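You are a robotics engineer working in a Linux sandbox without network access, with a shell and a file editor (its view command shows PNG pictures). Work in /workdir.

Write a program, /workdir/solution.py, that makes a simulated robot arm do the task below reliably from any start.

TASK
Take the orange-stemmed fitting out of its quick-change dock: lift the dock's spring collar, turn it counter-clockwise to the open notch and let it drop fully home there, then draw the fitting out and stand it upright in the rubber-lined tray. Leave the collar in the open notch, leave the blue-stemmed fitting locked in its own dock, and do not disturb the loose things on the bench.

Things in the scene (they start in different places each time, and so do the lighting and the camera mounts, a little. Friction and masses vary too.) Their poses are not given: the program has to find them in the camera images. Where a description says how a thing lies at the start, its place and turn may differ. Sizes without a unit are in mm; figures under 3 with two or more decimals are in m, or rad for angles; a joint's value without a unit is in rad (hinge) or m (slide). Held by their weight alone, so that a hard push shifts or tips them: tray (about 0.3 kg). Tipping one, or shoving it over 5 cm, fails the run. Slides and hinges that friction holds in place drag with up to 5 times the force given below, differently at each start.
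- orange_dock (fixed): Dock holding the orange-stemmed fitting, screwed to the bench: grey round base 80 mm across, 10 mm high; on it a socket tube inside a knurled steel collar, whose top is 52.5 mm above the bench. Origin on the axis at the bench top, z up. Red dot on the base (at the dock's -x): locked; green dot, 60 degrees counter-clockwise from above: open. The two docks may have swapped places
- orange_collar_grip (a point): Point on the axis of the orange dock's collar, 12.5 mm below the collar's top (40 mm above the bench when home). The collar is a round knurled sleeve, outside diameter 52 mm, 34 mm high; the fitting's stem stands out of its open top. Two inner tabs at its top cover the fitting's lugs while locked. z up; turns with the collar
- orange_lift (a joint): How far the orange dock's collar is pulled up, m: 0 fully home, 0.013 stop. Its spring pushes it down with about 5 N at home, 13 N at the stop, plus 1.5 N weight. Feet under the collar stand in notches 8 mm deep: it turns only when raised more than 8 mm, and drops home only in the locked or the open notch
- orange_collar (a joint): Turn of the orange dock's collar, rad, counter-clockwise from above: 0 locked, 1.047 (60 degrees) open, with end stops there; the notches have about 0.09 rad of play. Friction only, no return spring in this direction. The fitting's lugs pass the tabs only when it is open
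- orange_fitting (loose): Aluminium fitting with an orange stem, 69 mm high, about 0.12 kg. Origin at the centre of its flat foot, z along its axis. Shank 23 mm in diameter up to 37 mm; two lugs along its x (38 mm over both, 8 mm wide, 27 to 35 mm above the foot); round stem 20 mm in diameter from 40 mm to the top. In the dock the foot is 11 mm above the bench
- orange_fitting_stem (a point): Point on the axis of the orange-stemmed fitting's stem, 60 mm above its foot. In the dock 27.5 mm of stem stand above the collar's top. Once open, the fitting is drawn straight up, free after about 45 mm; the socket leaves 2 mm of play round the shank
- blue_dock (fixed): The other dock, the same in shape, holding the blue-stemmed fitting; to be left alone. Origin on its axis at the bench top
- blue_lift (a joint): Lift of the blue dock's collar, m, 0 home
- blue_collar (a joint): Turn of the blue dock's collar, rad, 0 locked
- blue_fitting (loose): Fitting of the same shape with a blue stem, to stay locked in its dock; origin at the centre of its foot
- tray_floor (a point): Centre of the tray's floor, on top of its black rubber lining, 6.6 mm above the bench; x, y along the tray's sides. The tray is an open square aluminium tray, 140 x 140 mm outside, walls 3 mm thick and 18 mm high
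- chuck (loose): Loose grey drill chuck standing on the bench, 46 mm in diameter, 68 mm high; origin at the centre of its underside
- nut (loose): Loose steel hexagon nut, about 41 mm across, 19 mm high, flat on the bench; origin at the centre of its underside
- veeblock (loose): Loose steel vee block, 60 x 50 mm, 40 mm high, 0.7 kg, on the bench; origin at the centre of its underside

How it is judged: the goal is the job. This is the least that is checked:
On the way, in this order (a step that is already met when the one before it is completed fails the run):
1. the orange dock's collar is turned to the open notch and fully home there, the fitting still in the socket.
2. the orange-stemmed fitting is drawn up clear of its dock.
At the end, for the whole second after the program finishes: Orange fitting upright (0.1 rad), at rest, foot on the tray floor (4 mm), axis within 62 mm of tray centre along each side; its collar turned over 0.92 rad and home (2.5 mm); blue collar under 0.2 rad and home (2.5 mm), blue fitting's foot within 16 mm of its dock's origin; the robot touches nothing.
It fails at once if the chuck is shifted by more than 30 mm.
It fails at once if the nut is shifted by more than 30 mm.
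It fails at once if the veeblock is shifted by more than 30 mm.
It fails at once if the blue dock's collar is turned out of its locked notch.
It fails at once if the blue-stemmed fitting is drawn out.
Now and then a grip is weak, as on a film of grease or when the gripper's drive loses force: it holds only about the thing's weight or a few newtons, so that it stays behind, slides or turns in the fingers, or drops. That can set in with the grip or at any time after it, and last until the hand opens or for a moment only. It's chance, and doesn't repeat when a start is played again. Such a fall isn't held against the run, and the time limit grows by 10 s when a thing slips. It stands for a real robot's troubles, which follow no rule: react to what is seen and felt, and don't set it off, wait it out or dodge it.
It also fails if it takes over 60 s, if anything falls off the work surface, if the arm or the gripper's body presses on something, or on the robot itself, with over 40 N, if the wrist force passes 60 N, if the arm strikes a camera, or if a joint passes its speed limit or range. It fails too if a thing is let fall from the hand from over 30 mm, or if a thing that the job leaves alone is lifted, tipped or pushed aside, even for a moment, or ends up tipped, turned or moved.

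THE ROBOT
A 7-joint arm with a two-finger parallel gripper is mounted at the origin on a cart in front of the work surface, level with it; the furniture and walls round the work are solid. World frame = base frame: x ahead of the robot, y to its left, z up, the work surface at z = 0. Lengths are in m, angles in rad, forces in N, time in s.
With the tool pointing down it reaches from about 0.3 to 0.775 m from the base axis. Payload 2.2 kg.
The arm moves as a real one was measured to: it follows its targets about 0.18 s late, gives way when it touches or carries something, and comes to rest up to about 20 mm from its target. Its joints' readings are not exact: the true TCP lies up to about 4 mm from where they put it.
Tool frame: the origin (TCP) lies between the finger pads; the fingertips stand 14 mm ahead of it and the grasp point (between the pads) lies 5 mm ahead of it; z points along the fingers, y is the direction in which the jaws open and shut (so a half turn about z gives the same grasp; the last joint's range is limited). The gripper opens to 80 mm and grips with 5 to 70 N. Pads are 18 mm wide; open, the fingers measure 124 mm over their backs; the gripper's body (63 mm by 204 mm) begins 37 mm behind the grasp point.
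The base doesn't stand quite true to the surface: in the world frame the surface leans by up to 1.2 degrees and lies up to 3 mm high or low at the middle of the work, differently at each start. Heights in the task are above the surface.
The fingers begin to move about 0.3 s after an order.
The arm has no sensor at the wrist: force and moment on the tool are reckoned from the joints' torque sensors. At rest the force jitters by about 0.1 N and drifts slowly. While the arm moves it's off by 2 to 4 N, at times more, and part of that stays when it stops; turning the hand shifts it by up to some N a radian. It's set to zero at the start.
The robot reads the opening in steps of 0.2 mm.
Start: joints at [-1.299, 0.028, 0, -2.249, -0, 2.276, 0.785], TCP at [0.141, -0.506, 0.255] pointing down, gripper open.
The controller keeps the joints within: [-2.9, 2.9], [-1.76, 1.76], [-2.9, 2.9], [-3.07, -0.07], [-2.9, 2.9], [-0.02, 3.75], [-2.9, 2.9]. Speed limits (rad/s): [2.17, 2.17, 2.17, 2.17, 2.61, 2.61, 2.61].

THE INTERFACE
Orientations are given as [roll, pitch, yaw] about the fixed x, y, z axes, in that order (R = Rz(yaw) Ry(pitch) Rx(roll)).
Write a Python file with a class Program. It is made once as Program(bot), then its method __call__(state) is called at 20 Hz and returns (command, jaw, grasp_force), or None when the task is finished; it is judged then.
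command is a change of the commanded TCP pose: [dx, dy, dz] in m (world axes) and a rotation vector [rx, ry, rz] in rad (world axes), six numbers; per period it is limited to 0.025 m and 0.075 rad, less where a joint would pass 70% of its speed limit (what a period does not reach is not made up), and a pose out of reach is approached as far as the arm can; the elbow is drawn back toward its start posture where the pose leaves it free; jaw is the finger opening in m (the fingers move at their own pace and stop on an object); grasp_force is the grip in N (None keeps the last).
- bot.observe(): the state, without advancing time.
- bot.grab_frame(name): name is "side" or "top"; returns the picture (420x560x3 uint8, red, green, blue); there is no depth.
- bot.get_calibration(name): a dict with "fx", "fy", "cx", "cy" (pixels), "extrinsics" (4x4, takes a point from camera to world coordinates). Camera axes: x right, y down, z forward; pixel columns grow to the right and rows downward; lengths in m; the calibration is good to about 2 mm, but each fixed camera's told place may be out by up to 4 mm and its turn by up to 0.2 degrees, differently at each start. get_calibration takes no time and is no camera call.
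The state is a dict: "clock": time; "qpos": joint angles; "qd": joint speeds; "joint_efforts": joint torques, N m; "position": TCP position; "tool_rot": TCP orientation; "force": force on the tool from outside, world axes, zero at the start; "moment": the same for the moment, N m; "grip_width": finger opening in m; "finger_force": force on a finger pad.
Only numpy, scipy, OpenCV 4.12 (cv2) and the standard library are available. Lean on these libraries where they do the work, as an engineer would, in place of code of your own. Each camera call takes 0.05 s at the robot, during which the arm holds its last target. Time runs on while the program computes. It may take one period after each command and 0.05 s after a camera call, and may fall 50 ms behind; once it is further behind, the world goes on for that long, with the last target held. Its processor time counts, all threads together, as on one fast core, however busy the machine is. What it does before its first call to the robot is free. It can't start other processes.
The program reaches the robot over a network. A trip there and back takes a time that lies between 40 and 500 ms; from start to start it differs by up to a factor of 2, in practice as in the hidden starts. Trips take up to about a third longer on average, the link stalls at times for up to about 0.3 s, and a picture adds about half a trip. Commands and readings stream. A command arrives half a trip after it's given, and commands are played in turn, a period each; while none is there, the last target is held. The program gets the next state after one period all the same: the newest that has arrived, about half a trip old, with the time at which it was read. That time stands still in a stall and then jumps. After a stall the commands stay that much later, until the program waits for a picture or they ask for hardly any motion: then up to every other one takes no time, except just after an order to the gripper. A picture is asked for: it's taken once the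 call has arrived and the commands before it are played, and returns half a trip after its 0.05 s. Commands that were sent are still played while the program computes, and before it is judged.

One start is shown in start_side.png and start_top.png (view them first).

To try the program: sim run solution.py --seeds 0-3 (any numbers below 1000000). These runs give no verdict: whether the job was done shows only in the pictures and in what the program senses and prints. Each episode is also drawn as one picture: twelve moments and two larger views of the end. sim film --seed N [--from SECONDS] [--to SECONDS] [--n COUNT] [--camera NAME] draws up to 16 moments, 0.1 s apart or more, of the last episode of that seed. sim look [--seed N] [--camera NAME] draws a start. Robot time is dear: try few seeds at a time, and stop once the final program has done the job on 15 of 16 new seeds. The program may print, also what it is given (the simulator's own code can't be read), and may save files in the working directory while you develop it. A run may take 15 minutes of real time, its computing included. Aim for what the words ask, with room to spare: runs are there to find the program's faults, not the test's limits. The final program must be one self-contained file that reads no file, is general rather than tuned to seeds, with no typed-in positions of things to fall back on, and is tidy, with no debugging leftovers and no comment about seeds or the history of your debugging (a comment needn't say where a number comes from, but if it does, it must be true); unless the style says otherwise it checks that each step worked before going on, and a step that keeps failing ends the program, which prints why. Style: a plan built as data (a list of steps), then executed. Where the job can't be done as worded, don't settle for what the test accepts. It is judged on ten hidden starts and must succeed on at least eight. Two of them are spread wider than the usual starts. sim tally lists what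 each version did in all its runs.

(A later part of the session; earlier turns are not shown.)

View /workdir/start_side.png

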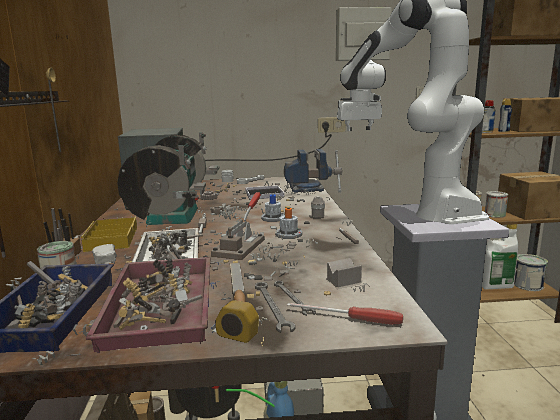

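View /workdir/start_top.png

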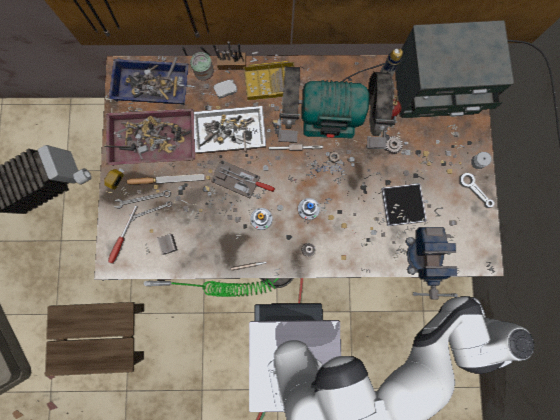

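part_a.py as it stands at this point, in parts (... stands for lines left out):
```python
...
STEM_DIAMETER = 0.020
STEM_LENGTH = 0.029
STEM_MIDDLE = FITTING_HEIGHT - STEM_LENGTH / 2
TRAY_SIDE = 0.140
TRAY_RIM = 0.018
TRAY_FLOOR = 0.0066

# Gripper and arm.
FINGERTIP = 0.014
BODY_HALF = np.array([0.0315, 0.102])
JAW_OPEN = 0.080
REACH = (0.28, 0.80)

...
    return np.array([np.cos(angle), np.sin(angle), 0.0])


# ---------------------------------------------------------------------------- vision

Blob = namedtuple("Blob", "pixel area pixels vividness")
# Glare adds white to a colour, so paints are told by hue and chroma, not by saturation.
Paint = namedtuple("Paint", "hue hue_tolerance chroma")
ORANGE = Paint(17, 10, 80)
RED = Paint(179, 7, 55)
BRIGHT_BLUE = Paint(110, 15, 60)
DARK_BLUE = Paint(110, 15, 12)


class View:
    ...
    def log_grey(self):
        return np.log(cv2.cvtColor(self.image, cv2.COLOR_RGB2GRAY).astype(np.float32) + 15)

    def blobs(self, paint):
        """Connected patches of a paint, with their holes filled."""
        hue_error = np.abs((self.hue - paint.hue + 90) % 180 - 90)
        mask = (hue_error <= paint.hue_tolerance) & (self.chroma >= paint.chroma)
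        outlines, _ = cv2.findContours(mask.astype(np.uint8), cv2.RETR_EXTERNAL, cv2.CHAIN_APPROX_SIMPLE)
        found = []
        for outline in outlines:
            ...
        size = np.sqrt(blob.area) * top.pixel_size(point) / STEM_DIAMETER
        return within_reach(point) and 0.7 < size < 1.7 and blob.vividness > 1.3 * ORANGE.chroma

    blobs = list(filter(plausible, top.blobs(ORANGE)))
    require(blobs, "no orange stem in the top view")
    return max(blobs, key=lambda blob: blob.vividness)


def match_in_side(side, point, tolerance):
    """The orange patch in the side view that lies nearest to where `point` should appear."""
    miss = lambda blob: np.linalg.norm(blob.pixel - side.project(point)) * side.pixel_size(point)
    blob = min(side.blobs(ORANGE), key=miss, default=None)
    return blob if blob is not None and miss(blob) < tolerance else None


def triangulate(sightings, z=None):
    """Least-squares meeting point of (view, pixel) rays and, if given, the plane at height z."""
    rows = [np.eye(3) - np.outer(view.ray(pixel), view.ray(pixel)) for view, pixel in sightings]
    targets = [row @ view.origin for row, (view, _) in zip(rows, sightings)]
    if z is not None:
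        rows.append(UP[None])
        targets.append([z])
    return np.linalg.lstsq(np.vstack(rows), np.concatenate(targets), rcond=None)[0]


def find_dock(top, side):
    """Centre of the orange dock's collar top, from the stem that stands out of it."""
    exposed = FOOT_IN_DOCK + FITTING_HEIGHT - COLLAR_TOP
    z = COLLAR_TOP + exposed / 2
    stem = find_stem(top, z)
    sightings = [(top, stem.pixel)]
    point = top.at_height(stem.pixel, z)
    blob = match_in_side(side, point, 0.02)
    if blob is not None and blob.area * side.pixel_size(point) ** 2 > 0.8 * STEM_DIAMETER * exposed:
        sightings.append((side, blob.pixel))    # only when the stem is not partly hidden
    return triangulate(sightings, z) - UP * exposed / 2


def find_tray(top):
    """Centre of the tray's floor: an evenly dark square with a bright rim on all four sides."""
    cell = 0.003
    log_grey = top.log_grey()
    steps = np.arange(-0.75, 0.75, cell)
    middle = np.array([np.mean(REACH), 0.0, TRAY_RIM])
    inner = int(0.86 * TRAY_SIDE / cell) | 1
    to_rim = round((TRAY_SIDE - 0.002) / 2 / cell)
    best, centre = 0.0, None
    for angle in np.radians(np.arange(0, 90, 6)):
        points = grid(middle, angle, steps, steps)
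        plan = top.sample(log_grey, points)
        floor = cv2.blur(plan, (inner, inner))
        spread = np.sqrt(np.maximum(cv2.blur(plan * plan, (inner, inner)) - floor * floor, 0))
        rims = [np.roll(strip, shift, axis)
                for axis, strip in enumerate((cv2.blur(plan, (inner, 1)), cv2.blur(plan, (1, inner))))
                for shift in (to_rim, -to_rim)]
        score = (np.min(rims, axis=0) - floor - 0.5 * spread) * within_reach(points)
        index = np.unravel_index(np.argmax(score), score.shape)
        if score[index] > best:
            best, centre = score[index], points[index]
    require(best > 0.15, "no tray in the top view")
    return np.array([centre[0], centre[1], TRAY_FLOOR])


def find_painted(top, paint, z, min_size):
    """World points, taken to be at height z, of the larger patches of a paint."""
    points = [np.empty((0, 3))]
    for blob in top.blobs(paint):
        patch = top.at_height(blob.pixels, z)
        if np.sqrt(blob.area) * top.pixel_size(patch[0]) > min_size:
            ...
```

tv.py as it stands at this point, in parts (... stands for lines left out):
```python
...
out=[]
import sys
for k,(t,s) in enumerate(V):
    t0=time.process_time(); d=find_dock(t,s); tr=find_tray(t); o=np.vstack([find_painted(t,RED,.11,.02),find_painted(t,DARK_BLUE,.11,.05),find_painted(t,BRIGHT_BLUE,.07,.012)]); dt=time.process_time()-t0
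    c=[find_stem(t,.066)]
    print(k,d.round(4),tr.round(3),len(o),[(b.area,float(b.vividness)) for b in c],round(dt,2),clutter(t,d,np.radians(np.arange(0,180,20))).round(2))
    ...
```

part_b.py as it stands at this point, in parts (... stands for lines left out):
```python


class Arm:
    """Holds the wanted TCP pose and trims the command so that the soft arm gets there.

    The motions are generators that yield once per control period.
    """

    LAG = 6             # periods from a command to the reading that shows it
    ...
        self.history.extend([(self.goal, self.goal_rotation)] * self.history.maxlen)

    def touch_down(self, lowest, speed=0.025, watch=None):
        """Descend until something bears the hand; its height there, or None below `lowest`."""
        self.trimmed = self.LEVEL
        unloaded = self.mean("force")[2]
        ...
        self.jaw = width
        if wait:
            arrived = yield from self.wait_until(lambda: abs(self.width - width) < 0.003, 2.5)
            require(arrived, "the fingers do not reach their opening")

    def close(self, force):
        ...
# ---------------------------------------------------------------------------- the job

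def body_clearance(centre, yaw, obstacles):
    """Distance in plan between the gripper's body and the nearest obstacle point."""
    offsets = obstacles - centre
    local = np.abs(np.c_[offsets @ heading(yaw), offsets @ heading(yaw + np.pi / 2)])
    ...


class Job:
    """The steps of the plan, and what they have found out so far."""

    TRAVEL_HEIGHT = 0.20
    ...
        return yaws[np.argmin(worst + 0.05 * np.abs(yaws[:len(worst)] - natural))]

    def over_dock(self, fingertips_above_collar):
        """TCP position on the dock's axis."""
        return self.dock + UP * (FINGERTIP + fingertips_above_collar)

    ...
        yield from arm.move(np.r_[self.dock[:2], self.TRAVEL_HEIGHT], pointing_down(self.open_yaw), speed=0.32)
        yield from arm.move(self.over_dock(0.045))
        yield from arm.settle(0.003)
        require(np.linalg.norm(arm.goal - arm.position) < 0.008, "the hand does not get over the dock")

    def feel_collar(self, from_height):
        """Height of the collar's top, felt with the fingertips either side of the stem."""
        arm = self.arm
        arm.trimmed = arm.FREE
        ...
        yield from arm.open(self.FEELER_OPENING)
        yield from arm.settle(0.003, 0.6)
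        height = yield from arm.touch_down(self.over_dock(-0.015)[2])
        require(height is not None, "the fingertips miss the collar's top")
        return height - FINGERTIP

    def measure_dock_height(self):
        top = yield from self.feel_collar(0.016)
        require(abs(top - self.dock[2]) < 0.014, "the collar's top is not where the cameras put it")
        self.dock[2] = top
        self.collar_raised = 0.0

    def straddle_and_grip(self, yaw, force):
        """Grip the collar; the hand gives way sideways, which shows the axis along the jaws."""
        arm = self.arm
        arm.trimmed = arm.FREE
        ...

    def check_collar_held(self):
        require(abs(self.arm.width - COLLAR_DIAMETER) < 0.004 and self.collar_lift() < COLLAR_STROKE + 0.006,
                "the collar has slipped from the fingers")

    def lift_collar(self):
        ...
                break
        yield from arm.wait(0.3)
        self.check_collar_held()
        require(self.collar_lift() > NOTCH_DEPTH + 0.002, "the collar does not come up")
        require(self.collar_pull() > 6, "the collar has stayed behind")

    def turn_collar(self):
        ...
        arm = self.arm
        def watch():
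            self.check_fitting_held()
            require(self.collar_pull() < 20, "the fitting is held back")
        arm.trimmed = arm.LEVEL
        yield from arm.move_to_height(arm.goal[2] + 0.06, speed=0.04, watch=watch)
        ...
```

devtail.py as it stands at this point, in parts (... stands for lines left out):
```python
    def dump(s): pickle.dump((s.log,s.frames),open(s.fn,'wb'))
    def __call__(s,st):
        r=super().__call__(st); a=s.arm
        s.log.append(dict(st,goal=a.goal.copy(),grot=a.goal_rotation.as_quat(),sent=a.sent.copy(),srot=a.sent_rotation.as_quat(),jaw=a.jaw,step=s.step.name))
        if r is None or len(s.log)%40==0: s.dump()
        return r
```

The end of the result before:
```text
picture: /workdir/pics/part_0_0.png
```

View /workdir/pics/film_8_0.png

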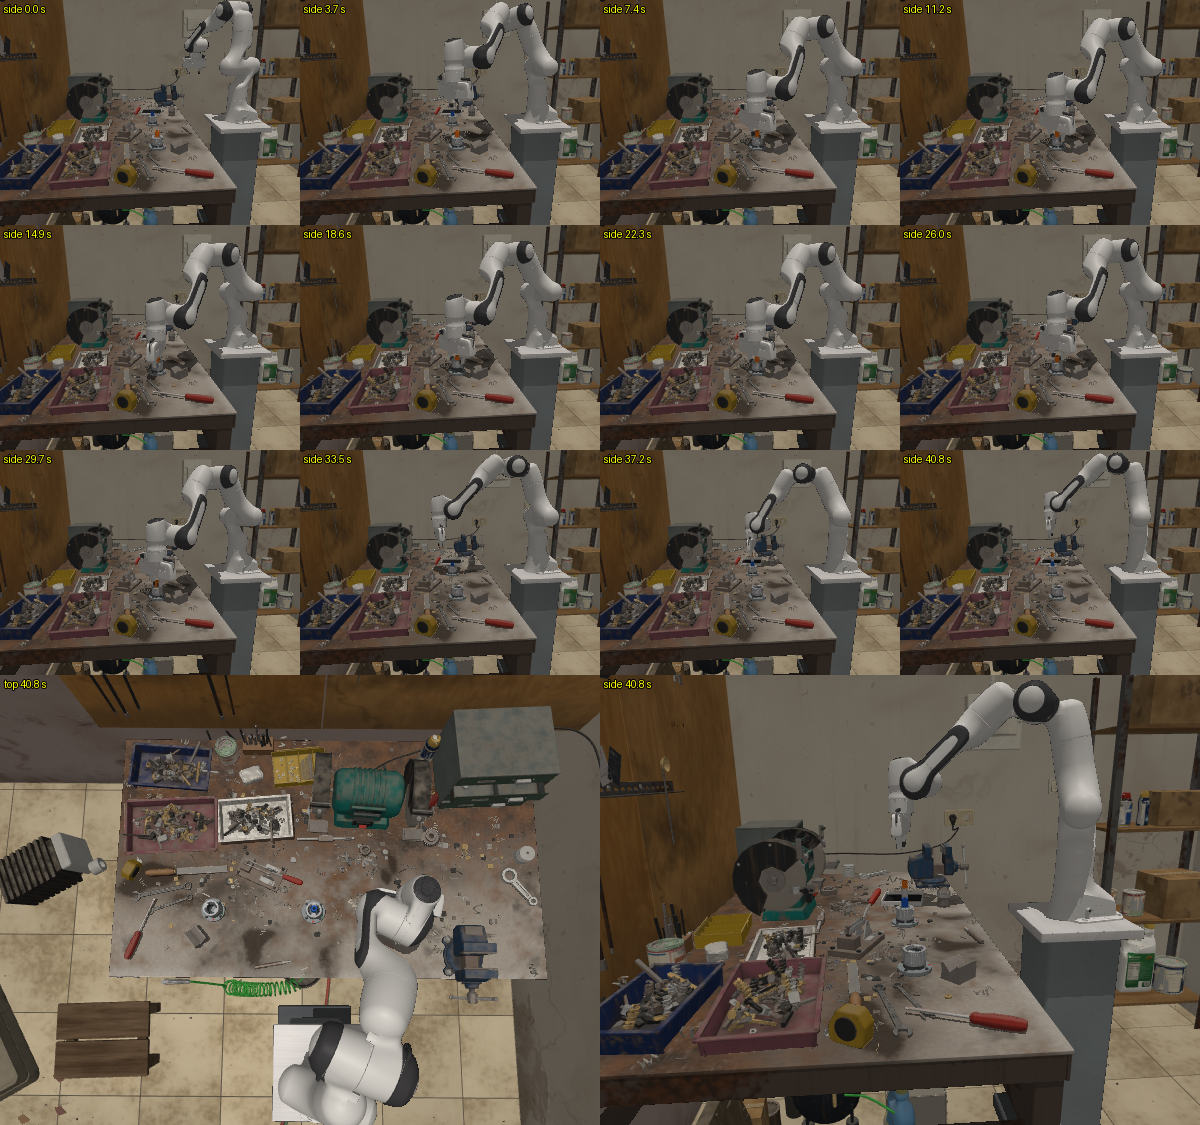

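```bash
cd /workdir; python3 - <<'E'
s=open('part_a.py').read()
s=s.replace("BRIGHT_BLUE = Paint(110, 15, 60)\nDARK_BLUE = Paint(110, 15, 12)\n","BLUE = Paint(110, 15, 60)\n")
a=s.index('    def blobs('); b=s.index('        outlines, _ =')
s=s[:a]+'''    def painted(self, paint):
        hue_error = np.abs((self.hue - paint.hue + 90) % 180 - 90)
        return (hue_error <= paint.hue_tolerance) & (self.chroma >= paint.chroma)

    def dark_blue(self):
        """Mask of what is dark and much bluer than the picture as a whole."""
        colour = cv2.blur(self.image, (3, 3)) / self.image.mean(axis=(0, 1))
        return (colour[..., 2] - colour[..., 0] > 0.16) & (colour.mean(axis=2) < 0.9)

    def blobs(self, mask):
        """Connected patches of a mask, with their holes filled."""
'''+s[b:]
s=s.replace("top.blobs(ORANGE)","top.blobs(top.painted(ORANGE))").replace("side.blobs(ORANGE)","side.blobs(side.painted(ORANGE))")
s=s.replace('def find_painted(top, paint, z, min_size):','def patch_points(top, mask, z, min_size):').replace('larger patches of a paint','larger patches of a mask').replace('top.blobs(paint)','top.blobs(mask)')
a=s.index('def match_in_side'); b=s.index('def find_tray')
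s=s[:a]+'''def triangulate(sightings, z=None):
    """Least-squares meeting point of (view, pixel) rays and, if given, the plane at height z."""
    rows = [np.eye(3) - np.outer(view.ray(pixel), view.ray(pixel)) for view, pixel in sightings]
    targets = [row @ view.origin for row, (view, _) in zip(rows, sightings)]
    if z is not None:
        rows.append(UP[None])
        targets.append([z])
    return np.linalg.lstsq(np.vstack(rows), np.concatenate(targets), rcond=None)[0]


def match_in_side(top, stem, side, lowest, highest):
    """The stem's patch in the side view and the point that both views give, or (None, None)."""
    matches = []
    for blob in side.blobs(side.painted(ORANGE)):
        point = triangulate([(top, stem.pixel), (side, blob.pixel)])
        miss = np.linalg.norm(side.project(point) - blob.pixel) * side.pixel_size(point)
        if miss < 0.010 and lowest < point[2] < highest and blob.vividness > 1.2 * ORANGE.chroma:
            matches.append((blob, point))
    return max(matches, key=lambda match: match[0].area, default=(None, None))


def find_dock(top, side):
    """Centre of the orange dock's collar top, from the stem that stands out of it."""
    z = COLLAR_TOP + STEM_EXPOSED / 2
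    stem = find_stem(top, z)
    sightings = [(top, stem.pixel)]
    blob, point = match_in_side(top, stem, side, z - 0.02, z + 0.02)
    if blob is not None and blob.area * side.pixel_size(point) ** 2 > 0.8 * STEM_DIAMETER * STEM_EXPOSED:
        sightings.append((side, blob.pixel))    # only when the stem is not partly hidden
    return triangulate(sightings, z) - UP * STEM_EXPOSED / 2


def find_shank(top, before, stem_point):
    """Direction from a lying fitting's foot to its stem, and how clearly the shank shows.

    The shank is what has changed beside the stem since the picture `before`.
    """
    change = top.image.astype(np.float32) - before.image
    brighter = np.maximum(change.max(axis=2), 0)
    evidence = np.minimum(brighter + 0.3 * np.abs(change).mean(axis=2), 60)
    along = np.linspace(-STEM_MIDDLE, -0.020, 12)
    across = np.linspace(-0.010, 0.010, 7)
    angles = np.radians(np.arange(0, 360, 3))
    scores = np.array([top.sample(evidence, grid(stem_point, angle, along, across)).mean() for angle in angles])
    return angles[np.argmax(scores)], scores.max() - np.median(scores)


'''+s[b:]
s=s.replace("TRAY_SIDE =","STEM_EXPOSED = FOOT_IN_DOCK + FITTING_HEIGHT - COLLAR_TOP\nTRAY_SIDE =",1)
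s=s.replace("FINGERTIP = 0.014\n","FINGERTIP = 0.014\nGRASP_POINT = 0.005\n")
open('part_a.py','w').write(s)
t=open('tv.py').read()
t=t.replace("find_painted(t,RED,.11,.02),find_painted(t,DARK_BLUE,.11,.05),find_painted(t,BRIGHT_BLUE,.07,.012)","patch_points(t,t.painted(RED),.11,.02),patch_points(t,t.dark_blue(),.11,.05),patch_points(t,t.painted(BLUE),.07,.012)")
open('tv.py','w').write(t)
E
python3 tv.py | head -6
cat > part_b.py <<'E'


# ---------------------------------------------------------------------------- motion

def tool_rotation(attitude):
    """The tool's orientation for a (yaw, pitch) pair; at zero pitch it points down."""
    return Rotation.from_euler("xyz", [np.pi, attitude[1], attitude[0]])


def azimuth(point):
    return np.arctan2(point[1], point[0])


def line(start, end, share):
    return start + share * (end - start)


def arc(start, end, share):
    """A point on a path that swings round the robot's base."""
    radius, angle, z = line(*(np.array([np.hypot(*p[:2]), azimuth(p), p[2]]) for p in (start, end)), share)
    return radius * heading(angle) + z * UP


class Arm:
    """Holds the wanted TCP pose and trims the command so that the soft arm gets there.

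    The motions are generators that yield once per control period.
    """

    LAG = 6                 # periods from a command to the reading that shows it
    TRIM_GAIN = 2.0         # 1/s
    FRICTION_LEAD = 0.004   # the command leads by this much in the last vertical direction
    FREE = np.ones(6)                         # axes that are trimmed: all,
    LEVEL = np.array([1.0, 1, 0, 1, 1, 1])    # all but the height,
    HELD = np.zeros(6)                        # or none, while the dock holds the hand

    def __init__(self, state):
        self.readings = deque([state], maxlen=8)
        self.fresh = True
        self.goal = self.position
        self.attitude = np.array([state["tool_rot"][2], 0.0])
        self.sent, self.sent_rotation = self.position, self.rotation
        self.history = deque([(self.goal, self.rotation)] * (2 * self.LAG), maxlen=2 * self.LAG)
        self.trim = np.zeros(6)
        self.trimmed = self.FREE
        self.lead = 0.0
        self.jaw, self.grip_force = JAW_OPEN, 20.0

    @property
    def state(self):
        return self.readings[-1]

    @property
    def position(self):
        return np.array(self.state["position"], float)

    @property
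    def rotation(self):
        return Rotation.from_euler("xyz", self.state["tool_rot"])

    @property
    def yaw(self):
        """The hand's yaw, counted on the same turn as the wanted one."""
        return self.attitude[0] + wrap(self.state["tool_rot"][2] - self.attitude[0])

    @property
    def width(self):
        return self.state["grip_width"]

    def mean(self, key, count=3):
        return np.mean([reading[key] for reading in list(self.readings)[-count:]], axis=0)

    def rate(self, key, count=4):
        first = self.readings[max(len(self.readings) - count, 0)]
        return (np.asarray(self.state[key]) - first[key]) / max(self.state["clock"] - first["clock"], PERIOD)

    def update(self, state):
        self.fresh = state["clock"] > self.state["clock"]
        if self.fresh:
            self.readings.append(state)

    def error(self, position, rotation):
        return np.r_[position - self.position, (rotation * self.rotation.inv()).as_rotvec()]

    def command(self):
        """This period's order: the wanted pose plus a trim that integrates the slow error."""
        rotation = tool_rotation(self.attitude)
        rise = self.goal[2] - self.history[-1][0][2]
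        if abs(rise) > 1e-5:
            self.lead = np.sign(rise) * self.FRICTION_LEAD
        self.history.append((self.goal, rotation))
        oldest, oldest_rotation = self.history[0]
        slow = np.linalg.norm(self.goal - oldest) < 0.035 and (rotation * oldest_rotation.inv()).magnitude() < 0.25
        if self.fresh and slow:
            error = np.clip(self.error(*self.history[-self.LAG]), -0.02, 0.02)
            self.trim = np.clip(self.trim + self.TRIM_GAIN * PERIOD * self.trimmed * error, -0.06, 0.06)
        shift = self.goal + self.trim[:3] + self.lead * UP - self.sent
        turn = (Rotation.from_rotvec(self.trim[3:]) * rotation * self.sent_rotation.inv()).as_rotvec()
        shift = shift * min(1.0, 0.024 / max(np.linalg.norm(shift), 1e-9))
        turn = turn * min(1.0, 0.072 / max(np.linalg.norm(turn), 1e-9))
        self.sent = self.sent + shift
        self.sent_rotation = Rotation.from_rotvec(turn) * self.sent_rotation
        return np.r_[shift, turn], self.jaw, self.grip_force

    def tick(self, watch=None):
        """One period, and more for as long as the link stalls; then the check `watch`."""
        yield
        while not self.fresh:
            yield
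        if watch:
            watch()

    def wait(self, seconds, watch=None):
        for _ in range(round(seconds / PERIOD)):
            yield from self.tick(watch)

    def wait_until(self, condition, seconds, watch=None):
        for _ in range(round(seconds / PERIOD)):
            if condition():
                return True
            yield from self.tick(watch)
        return condition()

    def move(self, position=None, yaw=None, pitch=None, speed=0.25, path=line, watch=None):
        """Go smoothly to a pose, at no more than the given mean speed."""
        start, start_attitude = self.goal, self.attitude
        end = start if position is None else np.array(position, float)
        end_attitude = np.array([old if new is None else new for old, new in zip(start_attitude, (yaw, pitch))])
        distance = np.linalg.norm(end - start)
        duration = max(distance / speed, 2 * np.sqrt(distance), np.linalg.norm(end_attitude - start_attitude) / 0.85)
        count = max(int(np.ceil(duration / PERIOD)), 1)
        for u in np.arange(1, count + 1) / count:
            share = u * u * (3 - 2 * u)
            self.goal = path(start, end, share)
            self.attitude = line(start_attitude, end_attitude, share)
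            yield from self.tick(watch)

    def move_to_height(self, z, **options):
        yield from self.move(np.r_[self.goal[:2], z], **options)

    def settle(self, tolerance, seconds, watch=None):
        """Wait until the trimmed axes have come to the wanted pose; the distance that is left."""
        def error():
            return self.error(self.goal, tool_rotation(self.attitude)) * self.trimmed

        def there():
            return (np.linalg.norm(error()[:3]) < tolerance and np.linalg.norm(error()[3:]) < 0.04
                    and np.linalg.norm(self.rate("position")) < 0.015)

        yield from self.wait_until(there, seconds, watch)
        return np.linalg.norm(error()[:3])

    def relax(self):
        """Give up pressing, pulling or twisting: want the height and yaw that the hand has."""
        self.goal = np.r_[self.goal[:2], self.position[2]]
        self.attitude = np.array([self.yaw, self.attitude[1]])
        self.history.extend([(self.goal, tool_rotation(self.attitude))] * self.history.maxlen)

    def touch_down(self, lowest, speed=0.03, watch=None):
        """Descend until something bears the hand; its height there, or None below `lowest`."""
        self.trimmed = self.LEVEL
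        unloaded = self.mean("force")[2]
        height = None
        while height is None and self.position[2] > lowest and self.position[2] - self.goal[2] < 0.05:
            self.goal = self.goal - UP * speed * PERIOD
            yield from self.tick(watch)
            load = self.mean("force", 2)[2] - unloaded
            stopped = abs(self.rate("position")[2]) < 0.1 * speed
            pressing = self.position[2] - self.history[-self.LAG][0][2] > 0.003
            if load > 15 or (load > 6 and stopped and pressing):
                height = self.position[2]
        self.relax()
        return height

    def open(self, width):
        self.jaw = width
        arrived = yield from self.wait_until(lambda: abs(self.width - width) < 0.003, 2.5)
        require(arrived, "the fingers do not reach their opening")

    def grip(self, diameter, force):
        """Close on a thing of known size; should it get away, the fingers stop a little inside it."""
        self.jaw, self.grip_force = diameter - 0.010, force
        before = self.width
        yield from self.wait_until(
            lambda: self.width < before - 0.002 and abs(self.rate("grip_width")) < 0.003, 2.0)
        require(self.holds(diameter), f"the fingers close to {self.width * 1000:.1f} mm")
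        firm = yield from self.wait_until(lambda: self.state["finger_force"] > 0.6 * force, 0.2)
        require(firm, "the grip is weak")

    def holds(self, diameter):
        return abs(self.width - diameter) < 0.0045


# ---------------------------------------------------------------------------- the job

def body_clearance(centre, yaw, obstacles):
    """Distance in plan between the gripper's body and the nearest obstacle point."""
    offsets = obstacles - centre
    local = np.abs(np.c_[offsets @ heading(yaw), offsets @ heading(yaw + np.pi / 2)])
    return np.linalg.norm(np.maximum(local - BODY_HALF, 0), axis=1).min(initial=1.0)


class Job:
    """The steps of the plan, and what they have found out so far."""

    TRAVEL_HEIGHT = 0.21
    COLLAR_OVERLAP = 0.0125     # fingertips below the collar's top: the palm stays 6 mm above the stem
    FEELER_OPENING = 0.043      # the fingertips clear the stem and land on the collar's rim
    COLLAR_OPENING = 0.076
    PICK_TILT = np.radians(40)  # the hand's lean over a lying fitting

    def __init__(self, bot, arm):
        self.bot, self.arm = bot, arm
        self.parked = arm.goal, arm.attitude[0]
        self.collar_raised = 0.0    # how far the collar rests above home
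        self.collar_turned = 0.0    # how far the hand has turned while holding it

    def view(self, name):
        return View(self.bot.grab_frame(name), self.bot.get_calibration(name))

    @property
    def bench_height(self):
        return self.dock[2] - COLLAR_TOP

    def over_dock(self, fingertips_above_collar):
        """TCP position on the dock's axis."""
        return self.dock + UP * (FINGERTIP + fingertips_above_collar)

    def pull(self):
        """Downward force on the hand that was not there before it gripped."""
        return self.unloaded - self.arm.mean("force")[2]

    def check_way_down_free(self):
        require(self.pull() > -12, "the hand strikes something on its way down")

    def room(self, centre, yaw):
        """Clearance of the hand's body; the blue stem counts less, being just lower than it."""
        return min(body_clearance(centre, yaw, self.tall), body_clearance(centre, yaw, self.blue_stem) + 0.02)

    def choose_yaw(self, centre, sweep=0.0):
        """A yaw from which the upright hand can turn by `sweep` at `centre`, clear of its neighbours."""
        step = np.radians(5)
        count = int(np.ceil(sweep / step)) + 1
        natural = azimuth(centre) - sweep / 2
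        yaws = natural + step * np.arange(-15, 21 + count)
        room = np.array([self.room(centre, yaw) for yaw in yaws])
        cost = 100 * np.maximum(0.03 - room, 0) + clutter(self.scene, centre, yaws)
        worst = np.lib.stride_tricks.sliding_window_view(cost, count).max(axis=1)
        return yaws[np.argmin(worst + 0.1 * np.abs(yaws[:len(worst)] - natural))]

    # Finding the dock.

    def survey(self):
        yield from self.arm.tick()
        self.scene = top = self.view("top")
        self.dock = find_dock(top, self.view("side"))
        self.seen_dock = top.at_height(find_stem(top, COLLAR_TOP).pixel, COLLAR_TOP + STEM_EXPOSED / 2)
        self.tray = find_tray(top)
        self.tall = np.vstack([patch_points(top, top.painted(RED), 0.11, 0.02),    # clamp handle
                               patch_points(top, top.dark_blue(), 0.11, 0.05)])    # vice
        self.blue_stem = patch_points(top, top.painted(BLUE), 0.07, 0.012)
        self.locked_yaw = self.choose_yaw(self.dock, COLLAR_TURN + 0.1)
        self.open_yaw = self.locked_yaw + COLLAR_TURN

    def approach_dock(self):
        arm = self.arm
        arm.trimmed, arm.jaw = arm.FREE, self.FEELER_OPENING
        yield from arm.move(np.r_[self.dock[:2], self.TRAVEL_HEIGHT], self.open_yaw, speed=0.3, path=arc)
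        yield from arm.move(self.over_dock(0.048))
        miss = yield from arm.settle(0.004, 2.0)
        require(miss < 0.008, "the hand does not get over the dock")

    def feel_collar(self):
        """Height of the collar's top, felt with the fingertips either side of the stem."""
        height = yield from self.arm.touch_down(self.over_dock(-0.015)[2])
        require(height is not None, "the fingertips miss the collar's top")
        return height - FINGERTIP

    def measure_dock_height(self):
        yield from self.arm.move(self.over_dock(0.020), speed=0.05)
        yield from self.arm.settle(0.004, 0.6)
        top = yield from self.feel_collar()
        require(abs(top - self.dock[2]) < 0.014, "the collar's top is not where the cameras put it")
        self.dock[2] = top

    # Opening the collar.

    def straddle_and_grip(self, yaw, force):
        """Grip the collar; the hand gives way sideways, which shows the axis along the jaws."""
        arm = self.arm
        yield from arm.open(self.COLLAR_OPENING)
        arm.trimmed = arm.FREE
        yield from arm.move(np.r_[self.dock[:2], arm.goal[2]], yaw)
        self.unloaded = arm.mean("force")[2]
        yield from arm.move(self.over_dock(self.collar_raised - self.COLLAR_OVERLAP), speed=0.04,
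                            watch=self.check_way_down_free)
        miss = yield from arm.settle(0.002, 1.5, self.check_way_down_free)
        require(miss < 0.005, "the fingers do not get down beside the collar")
        self.unloaded = arm.mean("force")[2]
        arm.trimmed = arm.HELD
        yield from arm.grip(COLLAR_DIAMETER, force)
        jaw_axis = heading(arm.yaw + np.pi / 2)
        return jaw_axis, arm.position @ jaw_axis

    def centre_on_collar(self):
        axis, along = self.first_pinch = yield from self.straddle_and_grip(self.open_yaw, 50)
        self.dock += axis * (along - self.dock @ axis)

    def grip_collar(self):
        arm = self.arm
        second_pinch = yield from self.straddle_and_grip(self.locked_yaw, 70)
        axes, alongs = zip(self.first_pinch, second_pinch)
        self.dock[:2] = np.linalg.solve(np.array(axes)[:, :2], alongs)
        arm.goal = np.r_[arm.position[:2], arm.goal[2]]
        self.home_height = arm.position[2] - self.collar_raised

    def collar_lift(self):
        return self.arm.position[2] - self.home_height

    def check_collar_held(self):
        require(self.arm.holds(COLLAR_DIAMETER) and self.collar_lift() < COLLAR_STROKE + 0.007,
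                "the collar has slipped from the fingers")

    def lift_collar(self):
        arm = self.arm
        while (self.collar_lift() < COLLAR_STROKE - 0.002 and self.pull() < 35
               and arm.goal[2] < self.home_height + 0.09):
            arm.goal = arm.goal + UP * (0.06 if self.pull() < 5 else 0.035) * PERIOD
            yield from arm.tick(self.check_collar_held)
        yield from arm.wait(0.15, self.check_collar_held)
        require(self.collar_lift() > NOTCH_DEPTH + 0.002, "the collar does not come up")
        require(self.pull() > 5, "the collar has stayed behind")

    def turn_collar(self):
        """Turn until the end stop is felt, then lean on it lightly."""
        arm = self.arm
        start, turned_before = arm.yaw, self.collar_turned
        unloaded = arm.mean("moment")[2]
        while unloaded - arm.mean("moment", 2)[2] < 1.5 and arm.attitude[0] < start + COLLAR_TURN + 0.25:
            speed = 0.7 if turned_before + arm.attitude[0] - start < COLLAR_TURN else 0.3
            arm.attitude = arm.attitude + (speed * PERIOD, 0)
            yield from arm.tick(self.check_collar_held)
            self.collar_turned = turned_before + arm.yaw - start
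        arm.attitude = np.array([arm.yaw + 0.04, 0.0])
        require(self.collar_turned > COLLAR_TURN - 0.15, "the collar stops short of the open notch")

    def lower_collar(self):
        arm = self.arm
        yield from arm.move_to_height(self.home_height - 0.002, speed=0.06)
        yield from arm.wait_until(lambda: self.collar_lift() < 0.001, 0.6)

    def let_go_and_feel_collar(self):
        arm = self.arm
        arm.relax()
        yield from arm.open(self.COLLAR_OPENING)
        arm.trimmed = arm.FREE
        yield from arm.move(self.over_dock(NOTCH_DEPTH + 0.007), speed=0.05)
        clear = yield from arm.wait_until(lambda: arm.position[2] > self.over_dock(NOTCH_DEPTH + 0.002)[2], 1.5)
        require(clear, "the hand does not come up from the collar")
        yield from arm.open(self.FEELER_OPENING)
        self.collar_raised = (yield from self.feel_collar()) - self.dock[2]

    def check_collar_home(self):
        yield from self.let_go_and_feel_collar()
        require(abs(self.collar_raised) < 0.002, f"the collar rests {self.collar_raised * 1000:.1f} mm above home",
                resume="grip collar")

    # Moving the fitting.

    def grip_stem_at(self, foot_height):
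        arm = self.arm
        arm.trimmed = arm.HELD
        yield from arm.grip(STEM_DIAMETER, 60)
        self.unloaded = arm.mean("force")[2]
        self.tcp_over_foot = arm.position[2] - foot_height
        self.standing_pitch = 0.0

    def grip_stem(self):
        self.arm.trimmed = self.arm.FREE
        yield from self.arm.move(self.over_dock(0.003))
        yield from self.grip_stem_at(self.bench_height + FOOT_IN_DOCK)

    def check_fitting_held(self):
        require(self.arm.holds(STEM_DIAMETER), "the fitting has slipped from the fingers")

    def draw_fitting(self):
        arm = self.arm
        start = arm.position[2]

        def watch():
            in_socket = arm.position[2] - start < 0.035
            require(arm.holds(STEM_DIAMETER), "the fitting has slipped from the fingers",
                    resume="check collar home" if in_socket else None)
            require(self.pull() < 18, "the fitting is held back", resume="put fitting back")

        arm.trimmed = arm.LEVEL
        yield from arm.move_to_height(start + 0.075, speed=0.05, watch=watch)
        clear = yield from arm.wait_until(lambda: arm.position[2] > start + 0.055, 1.5, watch)
        require(clear, "the fitting does not come clear", resume="put fitting back")

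    def put_fitting_back(self):
        """Lower a fitting that will not come out, so that the collar can be turned again."""
        yield from self.arm.move(self.over_dock(0.003), speed=0.05)
        yield from self.arm.wait(0.4)

    def placing_yaw(self):
        """The hand's yaw over the tray; a leaning hand points away from the base, give or take."""
        if self.standing_pitch == 0:
            return self.choose_yaw(self.tray)
        outward = azimuth(self.tray) + (np.pi if self.standing_pitch > 0 else 0)
        turns = np.radians(np.arange(-90, 21, 10))
        cost = []
        for turn in turns:
            back = -heading(azimuth(self.tray) + turn)
            room = min(self.room(self.tray + distance * back, outward + turn) for distance in (0.03, 0.08, 0.13))
            cost.append(100 * max(0.04 - room, 0) + abs(turn + np.radians(50)))
        return outward + turns[np.argmin(cost)]

    def carry_fitting(self):
        """Carry it just above the low things on the bench, or above the tall ones if any is in the way."""
        arm = self.arm
        arm.trimmed = arm.FREE
        path = line(arm.goal[:2], self.tray[:2], np.linspace(0, 1, 40)[:, None])
        gap = np.linalg.norm(path[:, None] - self.tall[None, :, :2], axis=2).min(initial=1.0)
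        low = gap > 0.055 and self.standing_pitch == 0
        height = self.bench_height + self.tcp_over_foot + (0.105 if low else 0.16)
        yield from arm.move_to_height(height, watch=self.check_fitting_held)
        risen = yield from arm.wait_until(lambda: arm.position[2] > height - 0.02, 1.5, self.check_fitting_held)
        require(risen, "the hand does not rise")
        yield from arm.move(np.r_[self.tray[:2], height], self.placing_yaw(), self.standing_pitch,
                            watch=self.check_fitting_held)

    def stand_fitting(self):
        arm = self.arm
        standing = self.bench_height + TRAY_FLOOR + self.tcp_over_foot
        yield from arm.move_to_height(standing + 0.035, speed=0.1, watch=self.check_fitting_held)
        miss = yield from arm.settle(0.008, 1.5, self.check_fitting_held)
        require(miss < 0.02, "the hand does not get over the tray", resume="carry fitting")
        height = yield from arm.touch_down(standing - 0.03, watch=self.check_fitting_held)
        require(height is not None, "the fitting does not meet the tray's floor", resume="carry fitting")
        self.set_down_at = arm.position
        yield from arm.open(0.056)

    def park(self):
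        """Take the open hand up and out of the cameras' way."""
        arm = self.arm
        arm.relax()
        arm.trimmed = arm.FREE
        yield from arm.open(max(arm.jaw, 0.04))
        yield from arm.move_to_height(max(self.TRAVEL_HEIGHT, arm.goal[2]))
        yield from arm.move(*self.parked, 0.0, speed=0.3, path=arc)
        yield from arm.wait(0.3)

    def locate_fitting(self):
        """Where the stem's middle is and, if the fitting lies, which way it points (else None)."""
        top = self.view("top")
        camera_error = np.r_[self.dock[:2] - self.seen_dock[:2], 0]
        stem = find_stem(top, 0.04)
        stem_at = lambda z: top.at_height(stem.pixel, z) + camera_error
        standing = stem_at(TRAY_FLOOR + STEM_MIDDLE)
        if self.set_down_at is not None and np.linalg.norm((standing - self.set_down_at)[:2]) < 0.015:
            return standing, None
        direction, shank_contrast = find_shank(top, self.scene, top.at_height(stem.pixel, 0.012))
        _, seen = match_in_side(top, stem, self.view("side"), -0.01, 0.13)
        print("locate", standing, seen, direction, shank_contrast, stem.area)
        upright = shank_contrast < 15 if seen is None else seen[2] > self.bench_height + 0.038
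        if not upright:
            return stem_at(0.012), direction
        if seen is not None:
            return stem_at(seen[2]), None
        return standing, None

    def inspect(self):
        yield from self.arm.tick()
        self.stem, self.lying_direction = self.locate_fitting()
        self.set_down_at = None
        require(self.lying_direction is None, "the fitting lies on its side", resume="pick up lying fitting")
        require(np.linalg.norm((self.stem - self.tray)[:2]) < 0.05, "the fitting stands outside the tray",
                resume="pick up standing fitting")

    def hover_over(self, point, yaw, pitch, opening):
        arm = self.arm
        arm.trimmed, arm.jaw = arm.FREE, opening
        yield from arm.move(np.r_[point[:2], self.TRAVEL_HEIGHT], yaw, pitch, speed=0.3, path=arc)
        yield from arm.wait(0.2)
        self.unloaded = arm.mean("force")[2]
        yield from arm.move(point, speed=0.12, watch=self.check_way_down_free)
        miss = yield from arm.settle(0.003, 2.0, self.check_way_down_free)
        require(miss < 0.008, "the hand does not get over the fitting")

    def pick_up_standing_fitting(self):
        arm = self.arm
        yield from self.hover_over(self.stem + UP * 0.045, self.choose_yaw(self.stem), 0.0, 0.056)
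        yield from arm.move(self.stem + UP * (GRASP_POINT + 0.002), speed=0.04, watch=self.check_way_down_free)
        yield from arm.settle(0.002, 1.5, self.check_way_down_free)
        yield from self.grip_stem_at(self.stem[2] - STEM_MIDDLE)

    def pick_up_lying_fitting(self):
        """Grip the stem with the hand leaning over its end, so that a quarter turn stands it up."""
        arm = self.arm
        turn = (self.lying_direction - azimuth(self.stem) + np.pi / 4) % (2 * np.pi) - np.pi / 4
        sign = 1 if turn < 3 * np.pi / 4 else -1    # of the two equal grasps, the one in the wrist's range
        yaw = azimuth(self.stem) + (turn if sign > 0 else turn - np.pi)
        pitch = sign * self.PICK_TILT
        fingers = tool_rotation((yaw, pitch)).apply(UP)
        tcp = self.stem + 0.002 * heading(self.lying_direction) - GRASP_POINT * fingers + UP * self.bench_height
        yield from self.hover_over(tcp + UP * 0.04, yaw, pitch, 0.044)
        height = yield from arm.touch_down(tcp[2] - 0.015)
        require(height is not None, "the fingertips do not find the bench")
        arm.goal = arm.goal + UP * 0.001
        arm.trimmed = arm.HELD
        yield from arm.grip(STEM_DIAMETER, 60)
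        self.tcp_over_foot = STEM_MIDDLE + 0.002 + GRASP_POINT * np.sin(self.PICK_TILT)
        self.standing_pitch = sign * (self.PICK_TILT - np.pi / 2)


# ---------------------------------------------------------------------------- the plan

DONE = "done"
MAX_FAILURES = 3
# After a step comes the next in the list, or else `then`; after a failure, `on_failure`.
Step = namedtuple("Step", "name action on_failure then", defaults=[None])
PLAN = [
    Step("survey", Job.survey, "survey"),
    Step("approach dock", Job.approach_dock, "approach dock"),
    Step("measure dock height", Job.measure_dock_height, "approach dock"),
    Step("centre on collar", Job.centre_on_collar, "centre on collar"),
    Step("grip collar", Job.grip_collar, "feel collar again"),
    Step("lift collar", Job.lift_collar, "feel collar again"),
    Step("turn collar", Job.turn_collar, "feel collar again"),
    Step("lower collar", Job.lower_collar, "feel collar again"),
    Step("check collar home", Job.check_collar_home, "check collar home"),
    Step("grip stem", Job.grip_stem, "check collar home"),
    Step("draw fitting", Job.draw_fitting, "park"),
    Step("carry fitting", Job.carry_fitting, "park"),
    Step("stand fitting", Job.stand_fitting, "park"),
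    Step("park", Job.park, "park"),
    Step("inspect", Job.inspect, "inspect", then=DONE),
    # Reached only after a failure.
    Step("put fitting back", Job.put_fitting_back, "feel collar again"),
    Step("feel collar again", Job.let_go_and_feel_collar, "feel collar again", then="grip collar"),
    Step("pick up standing fitting", Job.pick_up_standing_fitting, "park", then="draw fitting"),
    Step("pick up lying fitting", Job.pick_up_lying_fitting, "park", then="carry fitting"),
]


class Program:
    def __init__(self, bot):
        self.arm = Arm(bot.observe())
        self.job = Job(bot, self.arm)
        self.run = self.execute(PLAN)

    def report(self, text):
        print(f"{self.arm.state['clock']:5.1f} s  {text}")

    def execute(self, plan):
        names = [step.name for step in plan]
        failures = Counter()
        name = names[0]
        while name != DONE:
            index = names.index(name)
            self.step = step = plan[index]
            try:
                yield from step.action(self.job)
                name = step.then or names[index + 1]
            except StepFailed as failure:
                failures[step.name] += 1
                if failures[step.name] > MAX_FAILURES:
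                    self.report(f"giving up, '{step.name}' keeps failing: {failure}")
                    return
                name = failure.resume or step.on_failure
                self.report(f"'{step.name}' failed: {failure}; going on with '{name}'")
        self.report("done: the collar is home in the open notch and the fitting stands in the tray")

    def __call__(self, state):
        self.arm.update(state)
        try:
            next(self.run)
        except StopIteration:
            return None
        return self.arm.command()
E
python3 - <<'E'
s=open('/workdir/part_a.py').read()
s=s.replace('''

# ---------------------------------------------------------------------------- vision''','''

def wrap(angle):
    return (angle + np.pi) % (2 * np.pi) - np.pi


# ---------------------------------------------------------------------------- vision''')
open('/workdir/part_a.py','w').write(s)
s=open('/workdir/part_b.py').read()
s=s.replace("while holding it\n","while holding it\n        self.set_down_at = None     # where the hand last stood the fitting\n")
open('/workdir/part_b.py','w').write(s)
s=open('/workdir/devtail.py').read()
s=s.replace("a.goal_rotation.as_quat()","tool_rotation(a.attitude).as_quat()")
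s=s.replace("        if r is None or","""        if r is None:
            j=s.job; L=s.log
            print(' | '.join(f"{L[i]['step']} {L[i]['clock']:.1f}" for i in range(1,len(L)) if L[i]['step']!=L[i-1]['step']))
            print('dock',j.dock.round(4),'seen',j.seen_dock.round(4),'tray',j.tray.round(3),'raised',round(j.collar_raised,4),'turned',round(j.collar_turned,3),'yaw',round(j.locked_yaw,2),'stem',getattr(j,'stem',None))
        if r is None or""")
open('/workdir/devtail.py','w').write(s)
E
cat part_a.py part_b.py devtail.py > dev.py; sim run dev.py --seeds 1-3
```

View /workdir/pics/L.png

```text
0 [0.4539 0.2109 0.0501] [ 0.415 -0.247  0.007] 3502 [(31, 186.5)] 0.61 [0.17 0.06 0.12 0.15 0.05 0.15 0.03 0.05 0.22]
1 [0.5279 0.3718 0.054 ] [ 0.51  -0.23   0.007] 4114 [(33, 205.0)] 0.56 [0.07 0.06 0.06 0.25 0.34 0.12 0.19 0.08 0.08]
2 [ 0.5973 -0.0325  0.0525] [ 0.588 -0.354  0.007] 4536 [(32, 204.25)] 0.57 [0.01 0.03 0.04 0.07 0.03 0.03 0.06 0.09 0.05]
3 [ 0.5539 -0.0246  0.0532] [ 0.61  -0.339  0.007] 4749 [(31, 185.0)] 0.54 [0.22 0.08 0.04 0.04 0.05 0.05 0.04 0.02 0.1 ]
4 [0.4335 0.2389 0.0535] [ 0.492 -0.286  0.007] 4311 [(29, 161.0)] 0.53 [0.17 0.28 0.42 0.11 0.16 0.08 0.17 0.08 0.1 ]
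5 [ 0.5167 -0.0768  0.051 ] [ 0.505 -0.283  0.007] 3796 [(27, 160.5)] 0.54 [0.44 0.16 0.05 0.03 0.04 0.03 0.04 0.03 0.04]
seed 1: ran (38.23 s, 0.36 s of it while the program computed)
  peaks (forces smoothed over 0.04 s; joint_speed as a share of its limit): {'wrist_N': 20.49, 'joint_speed': 0.41}
  printed:
    /workdir/logs/2.pkl
     36.6 s  done: the collar is home in the open notch and the fitting stands in the tray
    approach dock 0.1 | measure dock height 6.3 | centre on collar 8.6 | grip collar 11.1 | lift collar 14.3 | turn collar 15.4 | lower collar 17.6 | check collar home 18.4 | grip stem 21.7 | draw fitting 22.8 | carry fitting 24.4 | stand fitting 28.9 | park 33.9 | inspect 36.5
    dock [ 0.599  -0.0378  0.0503] seen [ 0.5973 -0.0325  0.0662] tray [ 0.588 -0.354  0.007] raised 0.0002 turned 1.073 yaw 0.68 stem [ 0.59934421 -0.3565495   0.0611    ]
seed 2: ran (37.48 s, 0.33 s of it while the program computed)
  peaks (forces smoothed over 0.04 s; joint_speed as a share of its limit): {'wrist_N': 26.36, 'joint_speed': 0.41}
  printed:
    /workdir/logs/3.pkl
     35.8 s  done: the collar is home in the open notch and the fitting stands in the tray
    approach dock 0.0 | measure dock height 5.4 | centre on collar 7.6 | grip collar 10.0 | lift collar 14.4 | turn collar 15.4 | lower collar 17.7 | check collar home 18.6 | grip stem 22.0 | draw fitting 23.1 | carry fitting 24.8 | stand fitting 27.2 | park 32.4 | inspect 35.7
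    dock [0.4502 0.2078 0.0527] seen [0.4537 0.2097 0.0662] tray [ 0.415 -0.247  0.007] raised 0.0002 turned 1.052 yaw 0.04 stem [ 0.40988084 -0.251896    0.0611    ]
seed 3: ran (37.98 s, 0.36 s of it while the program computed)
  peaks (forces smoothed over 0.04 s; joint_speed as a share of its limit): {'wrist_N': 31.03, 'joint_speed': 0.41}
  printed:
    /workdir/logs/1.pkl
     36.4 s  done: the collar is home in the open notch and the fitting stands in the tray
    approach dock 0.0 | measure dock height 5.9 | centre on collar 8.3 | grip collar 11.9 | lift collar 15.7 | turn collar 16.8 | lower collar 19.1 | check collar home 20.1 | grip stem 23.9 | draw fitting 25.1 | carry fitting 26.7 | stand fitting 28.9 | park 33.6 | inspect 36.4
    dock [ 0.5557 -0.0214  0.0493] seen [ 0.5547 -0.0245  0.0662] tray [ 0.61  -0.339  0.007] raised 0.0003 turned 1.062 yaw 0.43 stem [ 0.61125873 -0.33969213  0.0611    ]
seed 1 drawn, picture: /workdir/pics/film_11_1.png
seed 2 drawn, picture: /workdir/pics/film_11_2.png
seed 3 drawn, picture: /workdir/pics/film_11_3.png
3 run
```

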